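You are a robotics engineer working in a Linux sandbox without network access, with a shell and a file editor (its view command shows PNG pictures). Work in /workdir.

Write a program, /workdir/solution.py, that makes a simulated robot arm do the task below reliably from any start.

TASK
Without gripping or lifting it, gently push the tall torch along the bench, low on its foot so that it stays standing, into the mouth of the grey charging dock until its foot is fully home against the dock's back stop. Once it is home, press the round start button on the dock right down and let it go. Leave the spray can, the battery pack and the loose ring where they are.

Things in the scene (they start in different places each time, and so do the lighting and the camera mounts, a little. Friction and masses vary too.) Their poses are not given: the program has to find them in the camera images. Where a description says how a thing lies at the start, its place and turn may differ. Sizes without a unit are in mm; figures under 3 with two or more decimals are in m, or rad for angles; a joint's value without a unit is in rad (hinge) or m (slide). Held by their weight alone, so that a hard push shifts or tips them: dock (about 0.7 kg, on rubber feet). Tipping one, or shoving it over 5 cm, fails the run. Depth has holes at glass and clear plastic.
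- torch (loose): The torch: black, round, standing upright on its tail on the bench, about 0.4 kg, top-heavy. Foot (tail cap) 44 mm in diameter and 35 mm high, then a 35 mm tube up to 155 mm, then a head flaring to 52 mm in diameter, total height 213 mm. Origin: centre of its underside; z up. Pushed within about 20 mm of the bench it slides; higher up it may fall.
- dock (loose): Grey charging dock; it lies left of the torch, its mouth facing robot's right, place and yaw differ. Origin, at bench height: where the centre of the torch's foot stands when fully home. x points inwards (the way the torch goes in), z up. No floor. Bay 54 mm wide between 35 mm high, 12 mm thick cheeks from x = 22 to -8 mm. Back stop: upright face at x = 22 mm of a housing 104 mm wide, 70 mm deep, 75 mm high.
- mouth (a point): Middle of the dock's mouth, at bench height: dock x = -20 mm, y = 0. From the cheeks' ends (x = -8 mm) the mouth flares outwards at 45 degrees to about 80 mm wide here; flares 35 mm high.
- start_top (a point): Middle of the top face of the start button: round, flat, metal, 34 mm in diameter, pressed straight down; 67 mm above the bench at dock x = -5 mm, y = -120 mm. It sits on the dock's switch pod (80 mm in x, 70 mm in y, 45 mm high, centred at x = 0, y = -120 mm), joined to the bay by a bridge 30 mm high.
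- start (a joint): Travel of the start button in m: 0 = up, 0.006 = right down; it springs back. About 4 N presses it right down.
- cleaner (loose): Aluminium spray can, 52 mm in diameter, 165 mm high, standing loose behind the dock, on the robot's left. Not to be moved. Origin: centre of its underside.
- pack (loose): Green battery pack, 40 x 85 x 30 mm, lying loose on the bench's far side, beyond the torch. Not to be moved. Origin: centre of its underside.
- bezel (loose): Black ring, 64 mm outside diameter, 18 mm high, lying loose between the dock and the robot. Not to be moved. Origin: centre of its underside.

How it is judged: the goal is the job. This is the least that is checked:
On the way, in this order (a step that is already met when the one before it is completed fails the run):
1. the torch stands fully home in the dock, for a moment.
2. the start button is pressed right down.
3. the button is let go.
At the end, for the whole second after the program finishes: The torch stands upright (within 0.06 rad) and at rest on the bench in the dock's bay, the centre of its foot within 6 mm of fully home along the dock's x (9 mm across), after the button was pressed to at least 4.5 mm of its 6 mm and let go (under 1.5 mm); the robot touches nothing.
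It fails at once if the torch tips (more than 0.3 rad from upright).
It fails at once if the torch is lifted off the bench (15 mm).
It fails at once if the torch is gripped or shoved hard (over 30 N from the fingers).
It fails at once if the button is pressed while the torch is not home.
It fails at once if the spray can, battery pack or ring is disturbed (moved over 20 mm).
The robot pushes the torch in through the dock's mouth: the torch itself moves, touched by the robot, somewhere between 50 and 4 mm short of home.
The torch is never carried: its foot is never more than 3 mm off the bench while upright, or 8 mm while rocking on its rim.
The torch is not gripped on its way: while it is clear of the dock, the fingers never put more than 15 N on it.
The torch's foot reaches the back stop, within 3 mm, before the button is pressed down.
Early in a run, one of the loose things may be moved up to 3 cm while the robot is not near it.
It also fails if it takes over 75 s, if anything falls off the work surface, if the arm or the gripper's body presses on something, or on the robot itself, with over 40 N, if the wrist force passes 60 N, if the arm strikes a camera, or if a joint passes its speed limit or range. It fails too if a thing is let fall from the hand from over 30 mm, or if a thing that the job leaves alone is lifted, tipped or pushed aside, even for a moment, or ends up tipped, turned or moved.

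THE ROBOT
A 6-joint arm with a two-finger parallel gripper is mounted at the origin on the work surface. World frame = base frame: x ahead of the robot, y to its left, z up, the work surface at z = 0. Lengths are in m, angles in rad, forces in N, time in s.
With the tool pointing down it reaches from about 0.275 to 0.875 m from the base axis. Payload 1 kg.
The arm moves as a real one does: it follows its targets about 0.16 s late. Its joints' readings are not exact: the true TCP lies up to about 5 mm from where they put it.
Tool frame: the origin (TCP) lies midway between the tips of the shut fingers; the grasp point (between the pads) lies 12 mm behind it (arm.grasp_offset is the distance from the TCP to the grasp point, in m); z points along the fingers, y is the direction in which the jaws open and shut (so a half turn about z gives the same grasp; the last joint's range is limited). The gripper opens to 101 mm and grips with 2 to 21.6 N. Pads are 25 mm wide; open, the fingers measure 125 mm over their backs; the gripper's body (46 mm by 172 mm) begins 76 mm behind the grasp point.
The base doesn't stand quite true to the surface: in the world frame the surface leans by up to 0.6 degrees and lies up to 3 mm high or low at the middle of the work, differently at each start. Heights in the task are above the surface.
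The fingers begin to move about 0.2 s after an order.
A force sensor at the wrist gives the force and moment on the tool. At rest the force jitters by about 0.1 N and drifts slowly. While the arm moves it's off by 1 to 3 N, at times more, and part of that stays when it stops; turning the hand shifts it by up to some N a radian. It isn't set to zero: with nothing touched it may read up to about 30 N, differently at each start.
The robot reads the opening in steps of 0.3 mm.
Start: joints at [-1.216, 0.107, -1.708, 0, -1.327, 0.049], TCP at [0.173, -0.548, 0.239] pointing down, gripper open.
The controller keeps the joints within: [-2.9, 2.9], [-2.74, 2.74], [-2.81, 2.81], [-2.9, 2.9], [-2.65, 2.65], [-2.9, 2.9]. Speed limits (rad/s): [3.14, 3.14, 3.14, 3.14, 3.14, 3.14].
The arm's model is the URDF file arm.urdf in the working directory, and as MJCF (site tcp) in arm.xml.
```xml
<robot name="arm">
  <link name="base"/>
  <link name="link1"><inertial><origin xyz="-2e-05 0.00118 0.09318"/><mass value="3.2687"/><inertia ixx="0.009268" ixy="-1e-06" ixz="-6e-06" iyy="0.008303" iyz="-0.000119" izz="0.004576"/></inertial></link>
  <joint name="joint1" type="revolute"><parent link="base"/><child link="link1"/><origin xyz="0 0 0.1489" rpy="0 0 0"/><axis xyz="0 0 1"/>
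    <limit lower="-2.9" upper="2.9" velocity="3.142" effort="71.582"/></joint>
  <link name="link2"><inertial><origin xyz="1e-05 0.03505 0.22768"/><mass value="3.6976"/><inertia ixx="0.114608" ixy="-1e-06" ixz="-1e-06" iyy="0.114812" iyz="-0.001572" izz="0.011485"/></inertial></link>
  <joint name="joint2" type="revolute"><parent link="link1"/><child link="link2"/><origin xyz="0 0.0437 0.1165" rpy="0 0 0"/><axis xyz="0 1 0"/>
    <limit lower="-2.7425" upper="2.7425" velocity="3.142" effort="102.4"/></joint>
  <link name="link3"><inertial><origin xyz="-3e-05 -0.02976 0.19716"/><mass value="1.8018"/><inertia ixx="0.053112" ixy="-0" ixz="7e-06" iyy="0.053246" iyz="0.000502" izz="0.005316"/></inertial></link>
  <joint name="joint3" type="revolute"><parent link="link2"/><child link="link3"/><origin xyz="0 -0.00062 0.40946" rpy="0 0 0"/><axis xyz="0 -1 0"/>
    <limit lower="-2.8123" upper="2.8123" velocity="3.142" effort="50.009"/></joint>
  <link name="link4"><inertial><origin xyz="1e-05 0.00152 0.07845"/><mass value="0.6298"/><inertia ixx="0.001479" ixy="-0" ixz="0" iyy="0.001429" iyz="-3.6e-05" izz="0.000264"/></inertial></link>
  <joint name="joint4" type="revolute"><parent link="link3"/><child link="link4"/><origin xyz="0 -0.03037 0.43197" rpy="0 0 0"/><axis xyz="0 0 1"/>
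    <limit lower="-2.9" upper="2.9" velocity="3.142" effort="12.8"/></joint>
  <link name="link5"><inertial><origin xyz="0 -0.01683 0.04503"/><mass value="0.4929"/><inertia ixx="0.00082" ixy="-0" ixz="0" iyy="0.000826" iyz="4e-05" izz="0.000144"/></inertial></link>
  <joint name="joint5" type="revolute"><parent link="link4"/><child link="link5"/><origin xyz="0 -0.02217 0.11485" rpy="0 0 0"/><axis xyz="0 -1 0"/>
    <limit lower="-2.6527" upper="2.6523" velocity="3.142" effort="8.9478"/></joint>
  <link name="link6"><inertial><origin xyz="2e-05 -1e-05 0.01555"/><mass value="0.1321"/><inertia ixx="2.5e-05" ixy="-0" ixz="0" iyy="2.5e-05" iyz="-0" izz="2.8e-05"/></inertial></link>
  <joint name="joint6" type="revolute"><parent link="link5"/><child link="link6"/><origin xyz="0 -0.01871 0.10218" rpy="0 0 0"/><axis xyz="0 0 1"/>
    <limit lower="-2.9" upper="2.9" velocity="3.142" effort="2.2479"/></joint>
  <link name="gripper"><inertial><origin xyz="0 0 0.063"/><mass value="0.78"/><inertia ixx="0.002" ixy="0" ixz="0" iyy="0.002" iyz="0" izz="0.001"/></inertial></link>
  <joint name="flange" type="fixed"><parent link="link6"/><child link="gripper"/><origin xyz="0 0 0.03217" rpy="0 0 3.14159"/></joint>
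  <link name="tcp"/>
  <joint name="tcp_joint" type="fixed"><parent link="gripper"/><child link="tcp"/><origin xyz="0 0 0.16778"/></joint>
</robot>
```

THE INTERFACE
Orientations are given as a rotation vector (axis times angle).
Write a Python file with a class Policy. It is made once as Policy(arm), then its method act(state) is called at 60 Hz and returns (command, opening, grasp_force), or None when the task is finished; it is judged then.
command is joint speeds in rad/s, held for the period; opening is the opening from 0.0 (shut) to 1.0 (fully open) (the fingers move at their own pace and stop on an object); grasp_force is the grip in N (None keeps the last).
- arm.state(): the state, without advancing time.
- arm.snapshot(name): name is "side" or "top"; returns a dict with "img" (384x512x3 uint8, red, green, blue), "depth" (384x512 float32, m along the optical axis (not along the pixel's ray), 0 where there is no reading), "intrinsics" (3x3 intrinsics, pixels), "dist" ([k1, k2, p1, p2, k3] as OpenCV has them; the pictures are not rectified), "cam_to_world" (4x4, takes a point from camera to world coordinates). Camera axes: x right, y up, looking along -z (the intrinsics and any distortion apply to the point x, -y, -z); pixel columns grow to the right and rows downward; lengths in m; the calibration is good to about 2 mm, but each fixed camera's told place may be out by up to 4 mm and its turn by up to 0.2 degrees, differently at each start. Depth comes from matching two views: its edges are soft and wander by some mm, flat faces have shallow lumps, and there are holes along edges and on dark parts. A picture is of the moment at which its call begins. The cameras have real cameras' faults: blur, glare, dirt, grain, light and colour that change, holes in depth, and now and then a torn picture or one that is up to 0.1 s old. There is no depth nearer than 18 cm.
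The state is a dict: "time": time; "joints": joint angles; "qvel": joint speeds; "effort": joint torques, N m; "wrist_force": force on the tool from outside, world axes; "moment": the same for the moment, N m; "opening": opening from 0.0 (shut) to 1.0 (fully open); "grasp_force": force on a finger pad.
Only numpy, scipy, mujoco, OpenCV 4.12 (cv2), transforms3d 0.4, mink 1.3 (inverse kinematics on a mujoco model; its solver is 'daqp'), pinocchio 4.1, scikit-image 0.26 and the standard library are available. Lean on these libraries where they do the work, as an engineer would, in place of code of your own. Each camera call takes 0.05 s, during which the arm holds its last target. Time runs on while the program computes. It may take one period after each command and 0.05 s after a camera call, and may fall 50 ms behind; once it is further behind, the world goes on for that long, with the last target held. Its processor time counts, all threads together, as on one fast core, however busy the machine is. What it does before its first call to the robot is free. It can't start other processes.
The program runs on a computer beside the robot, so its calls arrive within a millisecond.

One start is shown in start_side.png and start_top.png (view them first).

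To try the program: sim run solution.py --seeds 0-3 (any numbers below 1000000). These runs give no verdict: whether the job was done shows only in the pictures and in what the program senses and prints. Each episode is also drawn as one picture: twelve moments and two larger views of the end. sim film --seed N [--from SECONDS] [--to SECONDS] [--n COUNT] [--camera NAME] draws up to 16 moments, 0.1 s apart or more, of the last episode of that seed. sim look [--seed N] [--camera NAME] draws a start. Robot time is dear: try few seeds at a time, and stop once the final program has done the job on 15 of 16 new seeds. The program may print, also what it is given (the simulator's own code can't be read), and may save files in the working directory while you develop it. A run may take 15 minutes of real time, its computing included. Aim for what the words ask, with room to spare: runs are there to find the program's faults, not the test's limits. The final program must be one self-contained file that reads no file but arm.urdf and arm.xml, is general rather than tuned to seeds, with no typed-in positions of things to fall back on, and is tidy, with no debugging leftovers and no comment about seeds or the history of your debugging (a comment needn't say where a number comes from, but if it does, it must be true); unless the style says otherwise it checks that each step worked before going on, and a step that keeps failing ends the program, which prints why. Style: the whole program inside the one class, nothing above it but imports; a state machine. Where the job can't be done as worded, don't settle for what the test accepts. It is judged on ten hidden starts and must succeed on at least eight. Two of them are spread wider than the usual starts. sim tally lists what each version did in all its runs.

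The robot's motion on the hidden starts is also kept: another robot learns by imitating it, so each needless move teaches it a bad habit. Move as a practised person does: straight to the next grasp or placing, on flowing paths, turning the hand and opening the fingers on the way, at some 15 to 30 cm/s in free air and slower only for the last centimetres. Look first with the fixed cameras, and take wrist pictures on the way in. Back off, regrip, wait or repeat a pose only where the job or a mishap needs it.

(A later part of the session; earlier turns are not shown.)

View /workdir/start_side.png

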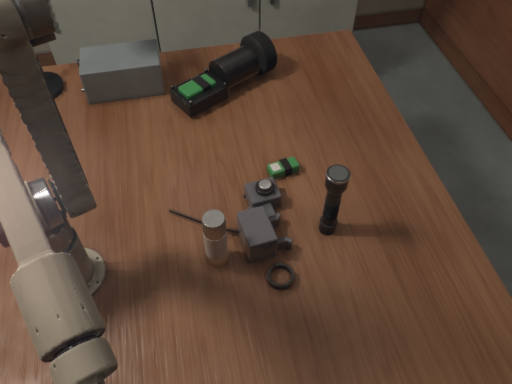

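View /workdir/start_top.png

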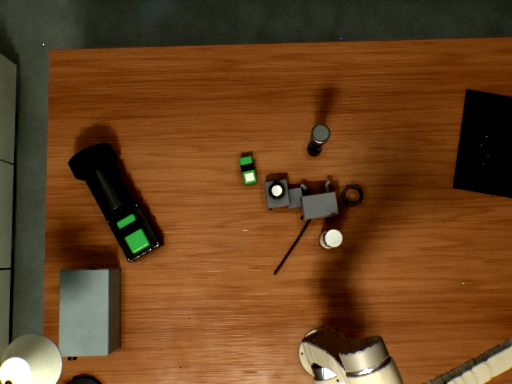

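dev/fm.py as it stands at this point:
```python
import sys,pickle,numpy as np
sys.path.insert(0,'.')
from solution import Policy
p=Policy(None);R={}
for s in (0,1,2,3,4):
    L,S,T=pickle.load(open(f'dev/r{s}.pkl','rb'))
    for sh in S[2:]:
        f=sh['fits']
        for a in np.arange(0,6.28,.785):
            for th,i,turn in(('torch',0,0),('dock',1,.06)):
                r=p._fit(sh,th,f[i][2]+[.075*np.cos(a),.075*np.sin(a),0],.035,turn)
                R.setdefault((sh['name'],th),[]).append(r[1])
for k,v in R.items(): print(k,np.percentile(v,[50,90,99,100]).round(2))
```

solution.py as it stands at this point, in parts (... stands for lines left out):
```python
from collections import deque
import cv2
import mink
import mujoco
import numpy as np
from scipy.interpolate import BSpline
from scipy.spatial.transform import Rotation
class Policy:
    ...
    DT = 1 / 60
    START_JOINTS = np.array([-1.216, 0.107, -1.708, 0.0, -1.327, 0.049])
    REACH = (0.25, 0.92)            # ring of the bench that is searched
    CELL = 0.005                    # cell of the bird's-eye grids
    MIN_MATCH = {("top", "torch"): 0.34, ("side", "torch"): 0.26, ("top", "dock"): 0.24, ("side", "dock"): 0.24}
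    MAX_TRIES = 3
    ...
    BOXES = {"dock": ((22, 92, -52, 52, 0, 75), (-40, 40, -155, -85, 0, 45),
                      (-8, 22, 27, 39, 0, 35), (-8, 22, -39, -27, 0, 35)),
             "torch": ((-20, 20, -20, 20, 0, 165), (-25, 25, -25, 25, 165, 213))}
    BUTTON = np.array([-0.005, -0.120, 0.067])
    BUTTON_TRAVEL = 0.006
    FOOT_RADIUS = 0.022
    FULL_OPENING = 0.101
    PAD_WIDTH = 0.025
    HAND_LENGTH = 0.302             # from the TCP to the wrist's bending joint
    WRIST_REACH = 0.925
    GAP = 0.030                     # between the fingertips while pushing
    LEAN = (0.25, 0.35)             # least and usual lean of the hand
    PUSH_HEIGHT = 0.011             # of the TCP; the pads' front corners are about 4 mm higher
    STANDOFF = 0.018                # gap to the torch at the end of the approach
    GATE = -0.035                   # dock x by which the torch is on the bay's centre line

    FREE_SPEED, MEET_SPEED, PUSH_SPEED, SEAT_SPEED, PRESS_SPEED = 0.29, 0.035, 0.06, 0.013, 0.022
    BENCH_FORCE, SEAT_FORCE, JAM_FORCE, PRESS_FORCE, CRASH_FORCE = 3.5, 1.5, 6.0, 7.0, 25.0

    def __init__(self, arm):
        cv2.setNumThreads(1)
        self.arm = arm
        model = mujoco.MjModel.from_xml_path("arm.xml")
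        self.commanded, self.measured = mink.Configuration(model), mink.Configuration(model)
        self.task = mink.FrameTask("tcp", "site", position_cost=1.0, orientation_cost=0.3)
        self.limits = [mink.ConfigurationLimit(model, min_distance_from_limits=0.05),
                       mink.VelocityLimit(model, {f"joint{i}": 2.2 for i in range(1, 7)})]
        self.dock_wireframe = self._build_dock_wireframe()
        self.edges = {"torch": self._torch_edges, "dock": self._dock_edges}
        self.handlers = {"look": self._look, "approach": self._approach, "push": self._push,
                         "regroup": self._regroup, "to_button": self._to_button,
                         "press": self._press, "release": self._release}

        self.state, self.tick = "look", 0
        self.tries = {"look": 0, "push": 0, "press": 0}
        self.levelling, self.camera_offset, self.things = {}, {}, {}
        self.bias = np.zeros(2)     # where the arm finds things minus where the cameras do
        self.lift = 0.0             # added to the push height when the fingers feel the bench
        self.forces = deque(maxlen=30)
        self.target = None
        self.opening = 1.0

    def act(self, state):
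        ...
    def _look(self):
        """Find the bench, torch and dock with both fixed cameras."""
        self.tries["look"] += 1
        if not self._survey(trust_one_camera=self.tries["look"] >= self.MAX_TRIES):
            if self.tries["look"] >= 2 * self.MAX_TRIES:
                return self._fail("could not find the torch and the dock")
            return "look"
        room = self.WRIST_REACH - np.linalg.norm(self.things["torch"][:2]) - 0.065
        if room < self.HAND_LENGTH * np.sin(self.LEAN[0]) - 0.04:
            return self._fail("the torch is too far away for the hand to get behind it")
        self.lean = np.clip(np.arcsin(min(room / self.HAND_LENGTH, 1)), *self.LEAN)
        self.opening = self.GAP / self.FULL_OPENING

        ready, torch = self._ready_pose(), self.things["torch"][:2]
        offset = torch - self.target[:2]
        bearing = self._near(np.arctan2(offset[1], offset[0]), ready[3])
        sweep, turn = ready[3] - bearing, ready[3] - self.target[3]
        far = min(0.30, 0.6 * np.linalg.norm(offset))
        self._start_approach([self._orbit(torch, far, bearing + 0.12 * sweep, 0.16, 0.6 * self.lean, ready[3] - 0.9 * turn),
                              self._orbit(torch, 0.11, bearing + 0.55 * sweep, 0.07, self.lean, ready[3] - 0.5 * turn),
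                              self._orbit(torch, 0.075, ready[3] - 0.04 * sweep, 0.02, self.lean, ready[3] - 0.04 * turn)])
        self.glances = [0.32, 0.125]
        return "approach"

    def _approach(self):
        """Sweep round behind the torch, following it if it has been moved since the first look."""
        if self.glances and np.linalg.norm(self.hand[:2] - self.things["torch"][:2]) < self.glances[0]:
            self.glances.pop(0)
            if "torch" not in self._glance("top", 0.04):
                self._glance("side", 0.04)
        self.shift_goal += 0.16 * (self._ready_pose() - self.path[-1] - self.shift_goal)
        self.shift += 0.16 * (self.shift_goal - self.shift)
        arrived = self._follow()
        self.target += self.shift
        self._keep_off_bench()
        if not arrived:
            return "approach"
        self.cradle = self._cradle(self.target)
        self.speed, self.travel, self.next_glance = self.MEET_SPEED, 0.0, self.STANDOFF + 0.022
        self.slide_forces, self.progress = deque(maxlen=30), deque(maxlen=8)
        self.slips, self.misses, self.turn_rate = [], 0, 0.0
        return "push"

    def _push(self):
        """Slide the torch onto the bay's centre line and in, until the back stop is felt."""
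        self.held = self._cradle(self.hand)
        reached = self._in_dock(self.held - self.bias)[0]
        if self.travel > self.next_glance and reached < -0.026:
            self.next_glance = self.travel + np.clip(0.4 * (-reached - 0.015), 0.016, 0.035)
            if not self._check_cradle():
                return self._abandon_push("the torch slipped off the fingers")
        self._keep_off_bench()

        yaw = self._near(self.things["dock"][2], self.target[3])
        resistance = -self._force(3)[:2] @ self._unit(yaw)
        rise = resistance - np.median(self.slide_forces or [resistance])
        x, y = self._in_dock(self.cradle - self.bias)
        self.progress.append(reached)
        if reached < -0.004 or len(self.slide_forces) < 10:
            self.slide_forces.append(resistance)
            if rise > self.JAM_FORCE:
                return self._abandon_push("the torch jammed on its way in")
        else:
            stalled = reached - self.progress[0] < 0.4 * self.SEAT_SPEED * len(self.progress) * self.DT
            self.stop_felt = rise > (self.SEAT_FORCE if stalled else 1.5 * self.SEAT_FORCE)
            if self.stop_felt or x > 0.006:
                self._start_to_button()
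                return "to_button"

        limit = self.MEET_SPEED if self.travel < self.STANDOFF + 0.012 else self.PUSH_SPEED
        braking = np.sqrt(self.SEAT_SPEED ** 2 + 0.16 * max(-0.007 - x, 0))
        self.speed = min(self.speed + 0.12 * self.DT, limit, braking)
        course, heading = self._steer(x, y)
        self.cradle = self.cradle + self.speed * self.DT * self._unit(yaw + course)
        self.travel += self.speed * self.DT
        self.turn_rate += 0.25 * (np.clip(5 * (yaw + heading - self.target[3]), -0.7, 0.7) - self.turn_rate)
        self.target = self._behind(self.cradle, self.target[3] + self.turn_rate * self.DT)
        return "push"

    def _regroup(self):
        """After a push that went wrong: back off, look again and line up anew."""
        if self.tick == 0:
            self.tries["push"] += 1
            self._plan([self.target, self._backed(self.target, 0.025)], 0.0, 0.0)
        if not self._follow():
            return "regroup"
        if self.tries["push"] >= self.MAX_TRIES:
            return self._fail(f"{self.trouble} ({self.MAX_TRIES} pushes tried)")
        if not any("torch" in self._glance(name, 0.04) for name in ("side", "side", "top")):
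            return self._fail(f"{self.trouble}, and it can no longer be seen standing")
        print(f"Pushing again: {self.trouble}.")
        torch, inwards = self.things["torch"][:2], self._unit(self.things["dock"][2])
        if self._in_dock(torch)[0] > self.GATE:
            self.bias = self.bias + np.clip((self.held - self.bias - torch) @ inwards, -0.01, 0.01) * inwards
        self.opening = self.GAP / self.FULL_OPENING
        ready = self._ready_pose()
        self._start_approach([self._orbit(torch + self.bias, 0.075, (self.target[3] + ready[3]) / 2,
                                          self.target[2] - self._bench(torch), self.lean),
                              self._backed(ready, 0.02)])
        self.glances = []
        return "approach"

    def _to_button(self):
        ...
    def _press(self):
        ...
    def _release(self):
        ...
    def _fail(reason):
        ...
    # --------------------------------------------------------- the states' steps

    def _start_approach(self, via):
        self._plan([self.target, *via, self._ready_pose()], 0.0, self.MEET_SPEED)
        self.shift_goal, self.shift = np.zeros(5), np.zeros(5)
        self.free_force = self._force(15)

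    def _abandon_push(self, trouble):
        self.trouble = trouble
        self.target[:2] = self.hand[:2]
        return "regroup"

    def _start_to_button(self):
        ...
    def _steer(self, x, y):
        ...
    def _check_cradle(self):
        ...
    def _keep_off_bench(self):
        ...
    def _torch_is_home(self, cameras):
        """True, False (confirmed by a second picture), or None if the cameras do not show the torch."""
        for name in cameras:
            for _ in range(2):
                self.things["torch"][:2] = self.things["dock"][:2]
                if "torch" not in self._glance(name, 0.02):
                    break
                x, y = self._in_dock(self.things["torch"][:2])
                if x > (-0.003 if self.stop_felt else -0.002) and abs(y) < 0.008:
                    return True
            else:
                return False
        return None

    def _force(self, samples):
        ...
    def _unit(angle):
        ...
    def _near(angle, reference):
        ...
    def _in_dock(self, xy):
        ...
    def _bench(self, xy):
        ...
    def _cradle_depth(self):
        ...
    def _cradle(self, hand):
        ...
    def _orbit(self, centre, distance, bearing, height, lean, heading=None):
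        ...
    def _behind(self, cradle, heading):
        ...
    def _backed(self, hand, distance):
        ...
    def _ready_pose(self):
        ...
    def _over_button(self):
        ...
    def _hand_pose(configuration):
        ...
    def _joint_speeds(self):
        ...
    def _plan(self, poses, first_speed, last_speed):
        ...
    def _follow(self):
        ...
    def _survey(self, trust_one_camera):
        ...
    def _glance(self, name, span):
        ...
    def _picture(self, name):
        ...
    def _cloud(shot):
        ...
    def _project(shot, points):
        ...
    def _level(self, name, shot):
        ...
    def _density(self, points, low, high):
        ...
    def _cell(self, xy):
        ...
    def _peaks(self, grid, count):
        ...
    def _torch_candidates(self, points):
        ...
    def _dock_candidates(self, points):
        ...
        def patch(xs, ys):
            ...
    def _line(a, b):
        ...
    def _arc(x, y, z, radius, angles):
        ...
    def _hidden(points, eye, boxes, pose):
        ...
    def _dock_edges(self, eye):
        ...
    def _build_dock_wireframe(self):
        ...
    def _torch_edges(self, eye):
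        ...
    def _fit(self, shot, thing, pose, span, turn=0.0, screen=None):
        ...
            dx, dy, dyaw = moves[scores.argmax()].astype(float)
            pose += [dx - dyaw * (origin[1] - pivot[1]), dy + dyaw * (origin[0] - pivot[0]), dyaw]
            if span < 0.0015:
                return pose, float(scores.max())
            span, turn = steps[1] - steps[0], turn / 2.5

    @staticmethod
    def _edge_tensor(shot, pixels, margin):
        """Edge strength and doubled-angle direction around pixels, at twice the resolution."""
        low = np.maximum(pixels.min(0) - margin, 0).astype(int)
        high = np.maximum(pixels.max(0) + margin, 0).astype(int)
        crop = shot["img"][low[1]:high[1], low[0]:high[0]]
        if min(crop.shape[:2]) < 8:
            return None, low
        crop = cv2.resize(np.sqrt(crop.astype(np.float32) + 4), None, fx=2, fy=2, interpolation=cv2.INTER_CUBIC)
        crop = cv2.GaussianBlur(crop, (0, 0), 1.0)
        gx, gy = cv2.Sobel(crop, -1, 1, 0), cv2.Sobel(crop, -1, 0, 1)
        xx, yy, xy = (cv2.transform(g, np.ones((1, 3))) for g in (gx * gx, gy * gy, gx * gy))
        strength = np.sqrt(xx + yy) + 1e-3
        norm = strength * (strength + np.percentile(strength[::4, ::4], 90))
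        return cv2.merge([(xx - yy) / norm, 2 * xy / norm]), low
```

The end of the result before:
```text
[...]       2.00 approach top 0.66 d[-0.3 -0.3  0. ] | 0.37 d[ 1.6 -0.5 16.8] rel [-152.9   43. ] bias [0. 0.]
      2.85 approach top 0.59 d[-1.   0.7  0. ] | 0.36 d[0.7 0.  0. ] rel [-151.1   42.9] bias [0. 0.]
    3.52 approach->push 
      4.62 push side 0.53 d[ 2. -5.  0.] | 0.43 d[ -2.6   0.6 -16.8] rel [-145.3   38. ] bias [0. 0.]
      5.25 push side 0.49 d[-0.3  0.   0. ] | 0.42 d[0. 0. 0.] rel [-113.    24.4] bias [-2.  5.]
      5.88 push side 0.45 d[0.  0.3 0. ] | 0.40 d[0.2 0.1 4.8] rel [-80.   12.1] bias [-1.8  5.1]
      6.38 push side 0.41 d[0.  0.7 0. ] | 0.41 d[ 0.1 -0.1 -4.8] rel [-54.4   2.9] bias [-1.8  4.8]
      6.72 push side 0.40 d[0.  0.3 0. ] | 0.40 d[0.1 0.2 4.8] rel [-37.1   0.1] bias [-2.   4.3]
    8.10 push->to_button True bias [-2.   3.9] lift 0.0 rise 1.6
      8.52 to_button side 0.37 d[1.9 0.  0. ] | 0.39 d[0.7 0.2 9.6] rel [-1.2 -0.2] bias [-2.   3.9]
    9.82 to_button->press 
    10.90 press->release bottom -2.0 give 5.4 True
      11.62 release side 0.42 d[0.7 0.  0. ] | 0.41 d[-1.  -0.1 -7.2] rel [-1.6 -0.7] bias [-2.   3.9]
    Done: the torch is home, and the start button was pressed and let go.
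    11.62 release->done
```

```bash
cd /workdir; cat > /tmp/e.py <<'E'
exec(open('dev/ed.py').read())
rep('''                if x > (-0.003 if self.stop_felt else -0.002) and abs(y) < 0.008:''','''                if x > -slack and abs(y) < 0.008:''')
rep('''        for name in cameras:
''','''        # Each time the back stop is felt anew, the pictures are allowed a little more error.
        slack = 0.003 + 0.0007 * self.tries["push"] if self.stop_felt else 0.002
        for name in cameras:
''')
save()
E
python /tmp/e.py
cat > dev/ba.py <<'E'
import sys,pickle,numpy as np,cv2
ims=[]
for s in sys.argv[1:]:
    L,S,T=pickle.load(open(f'dev/r{s}.pkl','rb'));sd=[x for x in S if x['name']=='side']
    g=[cv2.cvtColor(x['img'][80:330,150:400],cv2.COLOR_RGB2GRAY).astype(float) for x in(sd[0],sd[-1])];g=[(x/np.median(x)*130).clip(0,255).astype(np.uint8) for x in g]
    im=cv2.resize(np.dstack([g[1],g[1],g[0]]),None,fx=2,fy=2,interpolation=cv2.INTER_CUBIC);cv2.putText(im,s,(5,25),0,.9,(0,255,255),2);ims.append(im)
while len(ims)%4: ims.append(ims[0]*0)
cv2.imwrite('dev/a.png',np.vstack([np.hstack(ims[i:i+4]) for i in range(0,len(ims),4)]))
E
python dev/ba.py 0 1 2 3 4 5 6 7 8 9 10 11
cat > dev/fA.txt <<'E'
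_B2=Policy
class Policy(_B2):
    def _survey(s,**k):
        r=super()._survey(**k); s.things['torch'][:2]+=[-.022,.02]; s.plane[2]-=.011; return r
    def _push(s):
        if s.tries['push']==0 and s._in_dock(s._cradle(s.hand)-s.bias)[0]>-.009:
            s.held=s._cradle(s.hand); s.stop_felt=False; s._start_to_button(); return 'to_button'
        return super()._push()
    def _over_button(s):
        s.plane[2]+=0; return super()._over_button()+[0,0,.011,0,0]
    def _press(s):
        if s.tick==0 and s.tries['press']==0: s.plane[2]+=.011
        return super()._press()
E
cat > dev/fB.txt <<'E'
_B2=Policy
class Policy(_B2):
    def _survey(s,**k):
        r=super()._survey(**k); s.things['dock'][:2]+=[.02,-.022]; return r
    def _push(s):
        if s.tries['push']==0 and s._in_dock(s._cradle(s.hand)-s.bias)[0]>-.07: return s._abandon_push('injected')
        return super()._push()
    def _press(s):
        r=super()._press()
        if r=='release' and s.tries['press']==1: s.pressed=False
        return r
E
for p in A:12 B:13; do cat solution.py dev/tail.txt dev/f${p%:*}.txt > dev/fault.py; sim run dev/fault.py --seeds ${p#*:}; mv dev/r_last.pkl dev/r${p#*:}.pkl; done
```

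View /workdir/dev/a.png

```text
seed 12: ran (15.99 s, 0.07 s of it while the program computed)
  peaks (forces smoothed over 0.04 s; joint_speed as a share of its limit): {'wrist_N': 11.46, 'joint_speed': 0.39}
  printed:
    0.00 look->approach torch [0.544 0.289] dock [0.418 0.272 2.91 ] lean 0.35 tries 1
      2.74 approach top 0.48 d[ 22.9 -20.9   0. ] | 0.49 d[0.6 0.1 4.8] rel [-145.5  -29.6] bias [0. 0.]
      3.66 approach top 0.43 d[-1.7 -3.1  0. ] | 0.48 d[-0.6 -0.1 -4.8] rel [-144.9  -27.1] bias [0. 0.]
    4.42 approach->push 
      5.53 push side 0.48 d[4.3 3.7 0. ] | 0.44 d[0. 0. 0.] rel [-133.3  -26.3] bias [0. 0.]
      6.16 push side 0.47 d[-1.  0.  0.] | 0.44 d[0. 0. 0.] rel [-100.7  -16.3] bias [-4.3 -3.7]
      6.79 push side 0.43 d[-0.3 -0.7  0. ] | 0.41 d[0. 0. 0.] rel [-67.6  -6.5] bias [-3.8 -3.7]
      7.21 push side 0.41 d[ 0.3 -0.3  0. ] | 0.39 d[0. 0. 0.] rel [-46.8  -1.3] bias [-3.5 -3. ]
      7.54 push side 0.35 d[-0.3 -0.3  0. ] | 0.39 d[-0.2  0.2  4.8] rel [-29.7   0.8] bias [-3.5 -2.8]
    8.11 push->to_button False bias [-3.4 -2.4] lift 7.0 rise -0.5
      8.53 to_button side 0.34 d[ 7.  -1.5  0. ] | 0.45 d[ 0.  -0.7  0. ] rel [-7.  -0.9] bias [-3.4 -2.4]
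      8.53 to_button side 0.36 d[ 7.  -0.7  0. ] | 0.45 d[0. 0. 0.] rel [-7.  -0.9] bias [-3.4 -2.4]
    8.53 to_button->regroup 
      9.14 regroup side 0.38 d[0. 0. 0.] | 0.46 d[0. 0. 0.] rel [-7.  -0.9] bias [-3.4 -2.4]
    Pushing again: the torch did not reach the back stop.
    9.14 regroup->approach 
    9.88 approach->push 
    11.36 push->to_button True bias [-1.8 -2.7] lift 7.0 rise 1.6
      11.78 to_button side 0.40 d[0.  0.7 0. ] | 0.43 d[0.4 0.  0. ] rel [ 0.5 -0.6] bias [-1.8 -2.7]
    13.03 to_button->press 
    13.93 press->release bottom 1.7 give 5.8 True
      14.64 release side 0.43 d[-0.4  0.7  0. ] | 0.46 d[0. 0. 0.] rel [ 0.5 -0.6] bias [-1.8 -2.7]
    Done: the torch is home, and the start button was pressed and let go.
    14.64 release->done 
seed 12 drawn, picture: /workdir/pics/film_27_12.png
1 run
seed 13: ran (17.8 s, 0.07 s of it while the program computed)
  peaks (forces smoothed over 0.04 s; joint_speed as a share of its limit): {'wrist_N': 11.96, 'joint_speed': 0.41}
  printed:
    0.00 look->approach torch [0.642 0.097] dock [0.515 0.146 2.979] lean 0.35 tries 1
      2.28 approach top 0.58 d[0.3 0.3 0. ] | 0.37 d[-21.9  21.8 -18. ] rel [-159.1   42.5] bias [0. 0.]
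      3.15 approach top 0.55 d[-0.3 -0.3  0. ] | 0.38 d[ 0.4 -0.4 -4.8] rel [-158.5   41.7] bias [0. 0.]
    3.85 approach->push 
      4.95 push side 0.48 d[ 3.  -4.3  0. ] | 0.43 d[ 1.3  0.6 18. ] rel [-147.5   43.2] bias [0. 0.]
      5.58 push side 0.48 d[ 0.  -0.3  0. ] | 0.42 d[0. 0. 0.] rel [-116.2   28.7] bias [-3.   4.3]
      6.22 push side 0.42 d[0.3 0.  0. ] | 0.41 d[0. 0. 0.] rel [-84.3  14.7] bias [-2.9  4.6]
    6.53 push->regroup None bias [-3.1  4.5] lift 0.0 rise 0.7
      7.05 regroup side 0.41 d[-18.8  10.9   0. ] | 0.40 d[0. 0. 0.] rel [-63.9   7. ] bias [-3.1  4.5]
    Pushing again: injected.
    7.05 regroup->approach 
    7.73 approach->push 
      8.83 push side 0.34 d[0.3 0.7 0. ] | 0.41 d[0. 0. 0.] rel [-50.3   1.8] bias [-3.1  4.5]
      9.17 push side 0.30 d[0.3 1.7 0. ] | 0.41 d[ 0.4  0.1 -7.2] rel [-33.6  -1.8] bias [-3.4  3.8]
    10.63 push->to_button True bias [-3.8  2.2] lift 0.0 rise 1.7
      11.05 to_button side 0.35 d[ 0.  -0.4  0. ] | 0.38 d[ 0.6 -0.2 -4.8] rel [0.6 0.3] bias [-3.8  2.2]
    12.33 to_button->press 
    13.42 press->release bottom -2.1 give 5.8 False
      14.13 release side 0.40 d[-1.1 -0.7  0. ] | 0.38 d[0. 0. 0.] rel [1.  0.9] bias [-3.8  2.2]
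    14.13 release->to_button 
    14.65 to_button->press 
    15.73 press->release bottom -2.1 give 6.5 True
      16.45 release side 0.40 d[-1.1 -0.7  0. ] | 0.38 d[0.  0.4 0. ] rel [0.9 1.3] bias [-3.8  2.2]
    Done: the torch is home, and the start button was pressed and let go.
    16.45 release->done 
seed 13 drawn, picture: /workdir/pics/film_28_13.png
1 run
```

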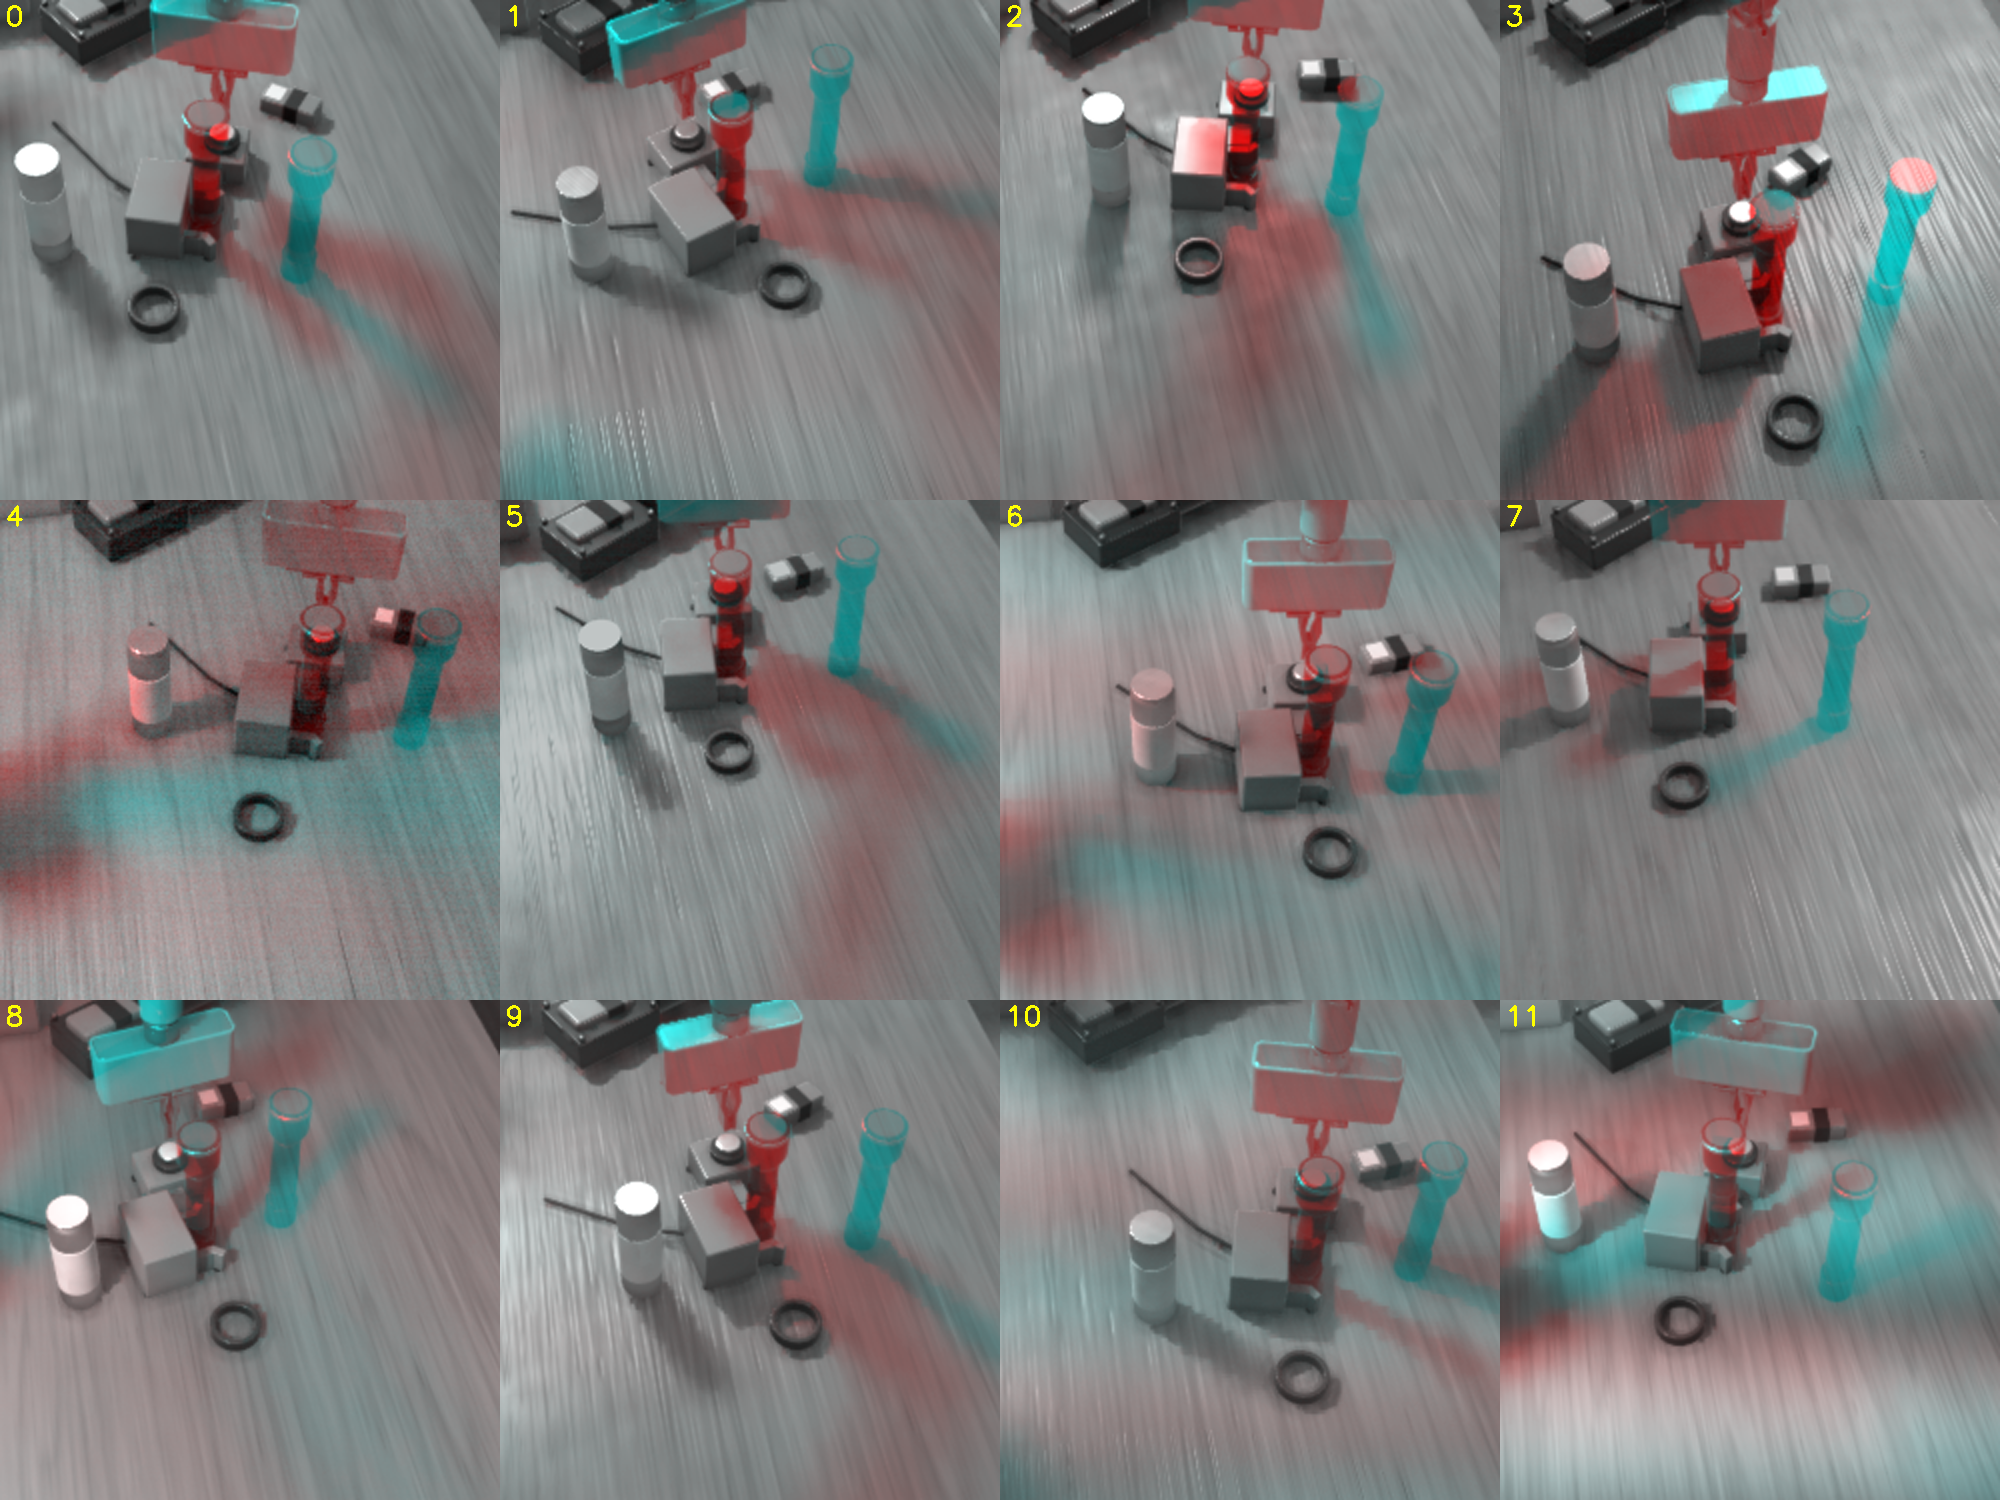

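```bash
cd /workdir; cat > /tmp/e.py <<'E'
exec(open('dev/ed.py').read())
rep('''            if rise > self.JAM_FORCE:
''','''            if rise > self.JAM_FORCE:
                self.things["torch"][:2] = self.held - self.bias
''')
between('    FREE_SPEED, MEET','    def __init__','''    FREE_SPEED = 0.29
    MEET_SPEED = 0.035              # at which the fingers meet the torch
    PUSH_SPEED = 0.06
    SEAT_SPEED = 0.013              # last millimetres to the back stop
    PRESS_SPEED = 0.022

    # Rises of the wrist force over its level just before.
    BENCH_FORCE = 3.5
    SEAT_FORCE = 1.5
    JAM_FORCE = 6.0
    PRESS_FORCE = 7.0
    CRASH_FORCE = 30.0              # over its level at the start

''')
rep('''        self._start_approach([self._orbit(torch, far, bearing + 0.12 * sweep, 0.16, 0.6 * self.lean, ready[3] - 0.9 * turn),
                              self._orbit(torch, 0.11, bearing + 0.55 * sweep, 0.07, self.lean, ready[3] - 0.5 * turn),
                              self._orbit(torch, 0.075, ready[3] - 0.04 * sweep, 0.02, self.lean, ready[3] - 0.04 * turn)])
        self.glances = [0.32, 0.125]
''','''        self._start_approach([
            self._orbit(torch, far, bearing + 0.12 * sweep, 0.16, 0.6 * self.lean, ready[3] - 0.9 * turn),
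            self._orbit(torch, 0.11, bearing + 0.55 * sweep, 0.07, self.lean, ready[3] - 0.5 * turn),
            self._orbit(torch, 0.075, bearing + 0.96 * sweep, 0.02, self.lean, ready[3] - 0.04 * turn)])
        self.glances = [0.32, 0.125]    # distances from the torch at which to look again
''')
rep('''        self.shift_goal += 0.16''','''        # Two low-pass stages bend the planned path smoothly to where the torch now stands.
        self.shift_goal += 0.16''')
rep('''        self.cradle = self._cradle(self.target)
        self.speed, self.travel, self.next_glance = self.MEET_SPEED, 0.0, self.STANDOFF + 0.022
        self.slide_forces, self.progress = deque(maxlen=30), deque(maxlen=8)
        self.slips, self.misses, self.turn_rate = [], 0, 0.0
''','''        self._start_push()
''')
rep('''    def _abandon_push(''','''    def _start_push(self):
        self.cradle = self._cradle(self.target)
        self.speed, self.travel, self.next_glance = self.MEET_SPEED, 0.0, self.STANDOFF + 0.022
        self.slide_forces, self.progress = deque(maxlen=30), deque(maxlen=8)
        self.slips, self.misses, self.turn_rate = [], 0, 0.0

    def _abandon_push(''')
rep('''        self.held = self._cradle(self.hand)
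        reached''','''        # The cradle's centre is aimed at self.cradle and, lagging behind, now stands at self.held.
        self.held = self._cradle(self.hand)
        reached''')
rep('''    def _edge_tensor(shot''','''    def _edge_tensor(shot''')
rep('''        """Back''','''        """Back''',0)
save()
E
python /tmp/e.py; sed -n 1,330p solution.py; awk 'length>120{print FILENAME": "FNR}' solution.py
```

```text
from collections import deque

import cv2
import mink
import mujoco
import numpy as np
from scipy.interpolate import BSpline
from scipy.spatial.transform import Rotation


class Policy:
    """Push the standing torch into its dock, then press the dock's start button.

    States: look -> approach -> push -> to_button -> press -> release -> done.
    A push that goes wrong leads to regroup and a new approach; repeated trouble leads to failed.

    The slightly open fingertips form a cradle that centres the torch's foot. The hand leans back
    and always turns its thin side to the torch, which keeps its body clear of the torch's head.
    A hand pose is (x, y, z, heading, lean); a thing's pose is (x, y, yaw).
    """

    DT = 1 / 60
    START_JOINTS = np.array([-1.216, 0.107, -1.708, 0.0, -1.327, 0.049])
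    REACH = (0.25, 0.92)            # ring of the bench that is searched
    CELL = 0.005                    # cell of the bird's-eye grids
    MIN_MATCH = {("top", "torch"): 0.34, ("side", "torch"): 0.26, ("top", "dock"): 0.24, ("side", "dock"): 0.24}
    MAX_TRIES = 3

    # Boxes are (x0, x1, y0, y1, z0, z1) in mm: the dock's housing, pod and cheeks; the torch's body and head.
    BOXES = {"dock": ((22, 92, -52, 52, 0, 75), (-40, 40, -155, -85, 0, 45),
                      (-8, 22, 27, 39, 0, 35), (-8, 22, -39, -27, 0, 35)),
             "torch": ((-20, 20, -20, 20, 0, 165), (-25, 25, -25, 25, 165, 213))}
    BUTTON = np.array([-0.005, -0.120, 0.067])
    BUTTON_TRAVEL = 0.006
    FOOT_RADIUS = 0.022

    FULL_OPENING = 0.101
    PAD_WIDTH = 0.025
    HAND_LENGTH = 0.302             # from the TCP to the wrist's bending joint
    WRIST_REACH = 0.925
    GAP = 0.030                     # between the fingertips while pushing
    LEAN = (0.25, 0.35)             # least and usual lean of the hand
    PUSH_HEIGHT = 0.011             # of the TCP; the pads' front corners are about 4 mm higher
    STANDOFF = 0.018                # gap to the torch at the end of the approach
    GATE = -0.035                   # dock x by which the torch is on the bay's centre line

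    FREE_SPEED = 0.29
    MEET_SPEED = 0.035              # at which the fingers meet the torch
    PUSH_SPEED = 0.06
    SEAT_SPEED = 0.013              # last millimetres to the back stop
    PRESS_SPEED = 0.022

    # Rises of the wrist force over its level just before.
    BENCH_FORCE = 3.5
    SEAT_FORCE = 1.5
    JAM_FORCE = 6.0
    PRESS_FORCE = 7.0
    CRASH_FORCE = 30.0              # over its level at the start

    def __init__(self, arm):
        cv2.setNumThreads(1)
        self.arm = arm
        model = mujoco.MjModel.from_xml_path("arm.xml")
        self.commanded, self.measured = mink.Configuration(model), mink.Configuration(model)
        self.task = mink.FrameTask("tcp", "site", position_cost=1.0, orientation_cost=0.3)
        self.limits = [mink.ConfigurationLimit(model, min_distance_from_limits=0.05),
                       mink.VelocityLimit(model, {f"joint{i}": 2.2 for i in range(1, 7)})]
        self.dock_wireframe = self._build_dock_wireframe()
        self.edges = {"torch": self._torch_edges, "dock": self._dock_edges}
        self.handlers = {"look": self._look, "approach": self._approach, "push": self._push,
                         "regroup": self._regroup, "to_button": self._to_button,
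                         "press": self._press, "release": self._release}

        self.state, self.tick = "look", 0
        self.tries = {"look": 0, "push": 0, "press": 0}
        self.levelling, self.camera_offset, self.things = {}, {}, {}
        self.bias = np.zeros(2)     # where the arm finds things minus where the cameras do
        self.lift = 0.0             # added to the push height when the fingers feel the bench
        self.forces = deque(maxlen=30)
        self.target = None
        self.opening = 1.0

    def act(self, state):
        self.measured.update(state["joints"])
        self.hand = self._hand_pose(self.measured)
        self.forces.append(np.array(state["wrist_force"], float))
        if self.target is None:
            # The speeds add up from the controller's start target; resting joints may read some mrad off it.
            at_start = np.allclose(state["joints"], self.START_JOINTS, atol=0.03)
            self.commanded.update(self.START_JOINTS if at_start else state["joints"])
            self.target = self._hand_pose(self.commanded)
            self.rest_force = self._force(1)

        if np.linalg.norm(self._force(3) - self.rest_force) > self.CRASH_FORCE:
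            following = self._fail(f"the hand ran into something during {self.state}")
        else:
            following = self.handlers[self.state]()
        self.tick = self.tick + 1 if following == self.state else 0
        self.state = following
        if self.state in ("done", "failed"):
            return None
        return self._joint_speeds(), self.opening, 5.0

    # ------------------------------------------------------------------- states

    def _look(self):
        """Find the bench, torch and dock with both fixed cameras."""
        self.tries["look"] += 1
        if not self._survey(trust_one_camera=self.tries["look"] >= self.MAX_TRIES):
            if self.tries["look"] >= 2 * self.MAX_TRIES:
                return self._fail("could not find the torch and the dock")
            return "look"
        room = self.WRIST_REACH - np.linalg.norm(self.things["torch"][:2]) - 0.065
        if room < self.HAND_LENGTH * np.sin(self.LEAN[0]) - 0.04:
            return self._fail("the torch is too far away for the hand to get behind it")
        self.lean = np.clip(np.arcsin(min(room / self.HAND_LENGTH, 1)), *self.LEAN)
        self.opening = self.GAP / self.FULL_OPENING

        ready, torch = self._ready_pose(), self.things["torch"][:2]
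        offset = torch - self.target[:2]
        bearing = self._near(np.arctan2(offset[1], offset[0]), ready[3])
        sweep, turn = ready[3] - bearing, ready[3] - self.target[3]
        far = min(0.30, 0.6 * np.linalg.norm(offset))
        self._start_approach([
            self._orbit(torch, far, bearing + 0.12 * sweep, 0.16, 0.6 * self.lean, ready[3] - 0.9 * turn),
            self._orbit(torch, 0.11, bearing + 0.55 * sweep, 0.07, self.lean, ready[3] - 0.5 * turn),
            self._orbit(torch, 0.075, bearing + 0.96 * sweep, 0.02, self.lean, ready[3] - 0.04 * turn)])
        self.glances = [0.32, 0.125]    # distances from the torch at which to look again
        return "approach"

    def _approach(self):
        """Sweep round behind the torch, following it if it has been moved since the first look."""
        if self.glances and np.linalg.norm(self.hand[:2] - self.things["torch"][:2]) < self.glances[0]:
            self.glances.pop(0)
            if "torch" not in self._glance("top", 0.04):
                self._glance("side", 0.04)
        # Two low-pass stages bend the planned path smoothly to where the torch now stands.
        self.shift_goal += 0.16 * (self._ready_pose() - self.path[-1] - self.shift_goal)
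        self.shift += 0.16 * (self.shift_goal - self.shift)
        arrived = self._follow()
        self.target += self.shift
        self._keep_off_bench()
        if not arrived:
            return "approach"
        self._start_push()
        return "push"

    def _push(self):
        """Slide the torch onto the bay's centre line and in, until the back stop is felt."""
        # The cradle's centre is aimed at self.cradle and, lagging behind, now stands at self.held.
        self.held = self._cradle(self.hand)
        reached = self._in_dock(self.held - self.bias)[0]
        if self.travel > self.next_glance and reached < -0.026:
            self.next_glance = self.travel + np.clip(0.4 * (-reached - 0.015), 0.016, 0.035)
            if not self._check_cradle():
                return self._abandon_push("the torch slipped off the fingers")
        self._keep_off_bench()

        yaw = self._near(self.things["dock"][2], self.target[3])
        resistance = -self._force(3)[:2] @ self._unit(yaw)
        rise = resistance - np.median(self.slide_forces or [resistance])
        x, y = self._in_dock(self.cradle - self.bias)
        self.progress.append(reached)
        if reached < -0.004 or len(self.slide_forces) < 10:
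            self.slide_forces.append(resistance)
            if rise > self.JAM_FORCE:
                self.things["torch"][:2] = self.held - self.bias
                return self._abandon_push("the torch jammed on its way in")
        else:
            stalled = reached - self.progress[0] < 0.4 * self.SEAT_SPEED * len(self.progress) * self.DT
            self.stop_felt = rise > (self.SEAT_FORCE if stalled else 1.5 * self.SEAT_FORCE)
            if self.stop_felt or x > 0.006:
                self._start_to_button()
                return "to_button"

        limit = self.MEET_SPEED if self.travel < self.STANDOFF + 0.012 else self.PUSH_SPEED
        braking = np.sqrt(self.SEAT_SPEED ** 2 + 0.16 * max(-0.007 - x, 0))
        self.speed = min(self.speed + 0.12 * self.DT, limit, braking)
        course, heading = self._steer(x, y)
        self.cradle = self.cradle + self.speed * self.DT * self._unit(yaw + course)
        self.travel += self.speed * self.DT
        self.turn_rate += 0.25 * (np.clip(5 * (yaw + heading - self.target[3]), -0.7, 0.7) - self.turn_rate)
        self.target = self._behind(self.cradle, self.target[3] + self.turn_rate * self.DT)
        return "push"

    def _regroup(self):
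        """After a push that went wrong: back off, look again and line up anew."""
        if self.tick == 0:
            self.tries["push"] += 1
            self._plan([self.target, self._backed(self.target, 0.025)], 0.0, 0.0)
        if not self._follow():
            return "regroup"
        if self.tries["push"] >= self.MAX_TRIES:
            return self._fail(f"{self.trouble} ({self.MAX_TRIES} pushes tried)")
        if not any("torch" in self._glance(name, 0.04) for name in ("side", "side", "top")):
            return self._fail(f"{self.trouble}, and it can no longer be seen standing")
        print(f"Pushing again: {self.trouble}.")
        torch, inwards = self.things["torch"][:2], self._unit(self.things["dock"][2])
        if self._in_dock(torch)[0] > self.GATE:
            self.bias = self.bias + np.clip((self.held - self.bias - torch) @ inwards, -0.01, 0.01) * inwards
        self.opening = self.GAP / self.FULL_OPENING
        ready = self._ready_pose()
        self._start_approach([self._orbit(torch + self.bias, 0.075, (self.target[3] + ready[3]) / 2,
                                          self.target[2] - self._bench(torch), self.lean),
                              self._backed(ready, 0.02)])
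        self.glances = []
        return "approach"

    def _to_button(self):
        """Draw back and swing round the torch to the button, checking on the way that it is home."""
        arrived = self._follow()
        if self.tick == 12:
            self.opening = 0.0
        if self.home is None and self.tick in (24, 42):
            self.home = self._torch_is_home(["side"])
        if self.home is None and arrived:
            self.home = self._torch_is_home(["top", "side"])
            if self.home is None:
                self.home = self.stop_felt
        if self.home is False:
            self.trouble = "the torch did not reach the back stop"
            return "regroup"
        return "press" if arrived else "to_button"

    def _press(self):
        """Go straight down until the button bottoms out."""
        if self.tick == 0:
            self.tries["press"] += 1
            self.stroke = []
        bottom = self._bench(self.target) + self.BUTTON[2] - self.BUTTON_TRAVEL
        if self.tick == 0 or self.hand[2] > bottom + self.BUTTON_TRAVEL + 0.010:
            self.free_force = self._force(12)
        load = (self._force(3) - self.free_force)[2]
        self.stroke.append((self.hand[2], load))
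        if load < self.PRESS_FORCE and self.target[2] > bottom - 0.016:
            self.target[2] -= self.PRESS_SPEED * self.DT
            return "press"
        # A spring's give before the hard stop tells the button from the pod around it.
        untouched = [z for z, force in self.stroke if force < 1.0]
        give = min(untouched, default=self.hand[2]) - self.hand[2]
        self.pressed = load >= self.PRESS_FORCE and give > 0.002 and abs(self.hand[2] - bottom) < 0.011
        self._plan([self.target, self.target + [0, 0, 0.05, 0, 0]], 0.0, 0.0)
        return "release"

    def _release(self):
        """Lift off the button and check the result."""
        if not self._follow() or (self.hand[2] < self.target[2] - 0.005 and self.tick < 120):
            return "release"
        if self._torch_is_home(["side", "top"]) is False:
            return self._fail("the torch is no longer home after the press")
        if self.pressed:
            print("Done: the torch is home, and the start button was pressed and let go.")
            return "done"
        if self.tries["press"] >= self.MAX_TRIES:
            return self._fail("the start button did not go right down")
        over = self._over_button()
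        self._plan([self.target, over + [0, 0, 0.015, 0, 0], over], 0.0, self.PRESS_SPEED)
        return "to_button"

    @staticmethod
    def _fail(reason):
        print(f"Stopped: {reason}.")
        return "failed"

    # --------------------------------------------------------- the states' steps

    def _start_approach(self, via):
        self._plan([self.target, *via, self._ready_pose()], 0.0, self.MEET_SPEED)
        self.shift_goal, self.shift = np.zeros(5), np.zeros(5)
        self.free_force = self._force(15)

    def _start_push(self):
        self.cradle = self._cradle(self.target)
        self.speed, self.travel, self.next_glance = self.MEET_SPEED, 0.0, self.STANDOFF + 0.022
        self.slide_forces, self.progress = deque(maxlen=30), deque(maxlen=8)
        self.slips, self.misses, self.turn_rate = [], 0, 0.0

    def _abandon_push(self, trouble):
        self.trouble = trouble
        self.target[:2] = self.hand[:2]
        return "regroup"

    def _start_to_button(self):
        """The hand stands at the back stop, which also tells how deep the dock lies for the arm."""
        dock, yaw = self.things["dock"], self.target[3]
        self.button_bias = self.bias + self._in_dock(self.held - self.bias)[0] * self._unit(dock[2])
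        centre, over = dock[:2] + self.button_bias, self._over_button()
        self._plan([self.hand,
                    self._orbit(centre, 0.058, yaw, 0.02, self.lean),
                    self._orbit(centre, 0.085, yaw + 0.25 * (over[3] - yaw), 0.09, 0.8 * self.lean),
                    self._orbit(centre, 0.118, yaw + 0.9 * (over[3] - yaw), 0.125, 0.0),
                    over + [0, 0, 0.015, 0, 0], over], 0.02, self.PRESS_SPEED)
        self.target = self.path[0].copy()
        self.home = None

    def _steer(self, x, y):
        """Course of a torch at (x, y) in the dock's frame, and the hand's heading, both from the dock's x."""
        course = np.clip(np.arctan2(-1.3 * y, max(self.GATE - x, 0.014)), -0.8, 0.8)
        return course, np.clip(course, -0.65, 0.65) * np.clip((self.GATE - x) / 0.055, 0, 1)

    def _check_cradle(self):
        """Learn the arm's offset from the cameras; False if the torch is twice seen out of the cradle."""
        self.things["torch"][:2] = self.held - self.bias
        if "torch" not in self._glance("side", 0.033):
            return True
        slip = self.held - self.things["torch"][:2]
        if np.linalg.norm(slip) > 0.022:
            self.misses += 1
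            return self.misses < 2
        self.misses = 0
        self.slips.append(slip)
        # A late picture errs along the way, so a median is taken there; across it the newest is best.
        ahead = self._unit(self.hand[3])
        self.bias = slip + (np.median(np.array(self.slips[-3:]) @ ahead) - slip @ ahead) * ahead
        return True

    def _keep_off_bench(self):
        """Raise the fingers a little if they are felt to rub on the bench."""
        if self.hand[2] - self._bench(self.hand) > self.PUSH_HEIGHT + 0.012:
            self.free_force = self._force(15)
        elif (self._force(6) - self.free_force)[2] > self.BENCH_FORCE:
            self.lift = min(self.lift + 0.0002, 0.007)

    def _torch_is_home(self, cameras):
        """True, False (confirmed by a second picture), or None if the cameras do not show the torch."""
        # Each time the back stop is felt anew, the pictures are allowed a little more error.
        slack = 0.003 + 0.0007 * self.tries["push"] if self.stop_felt else 0.002
        for name in cameras:
            for _ in range(2):
                self.things["torch"][:2] = self.things["dock"][:2]
solution.py: 530
```

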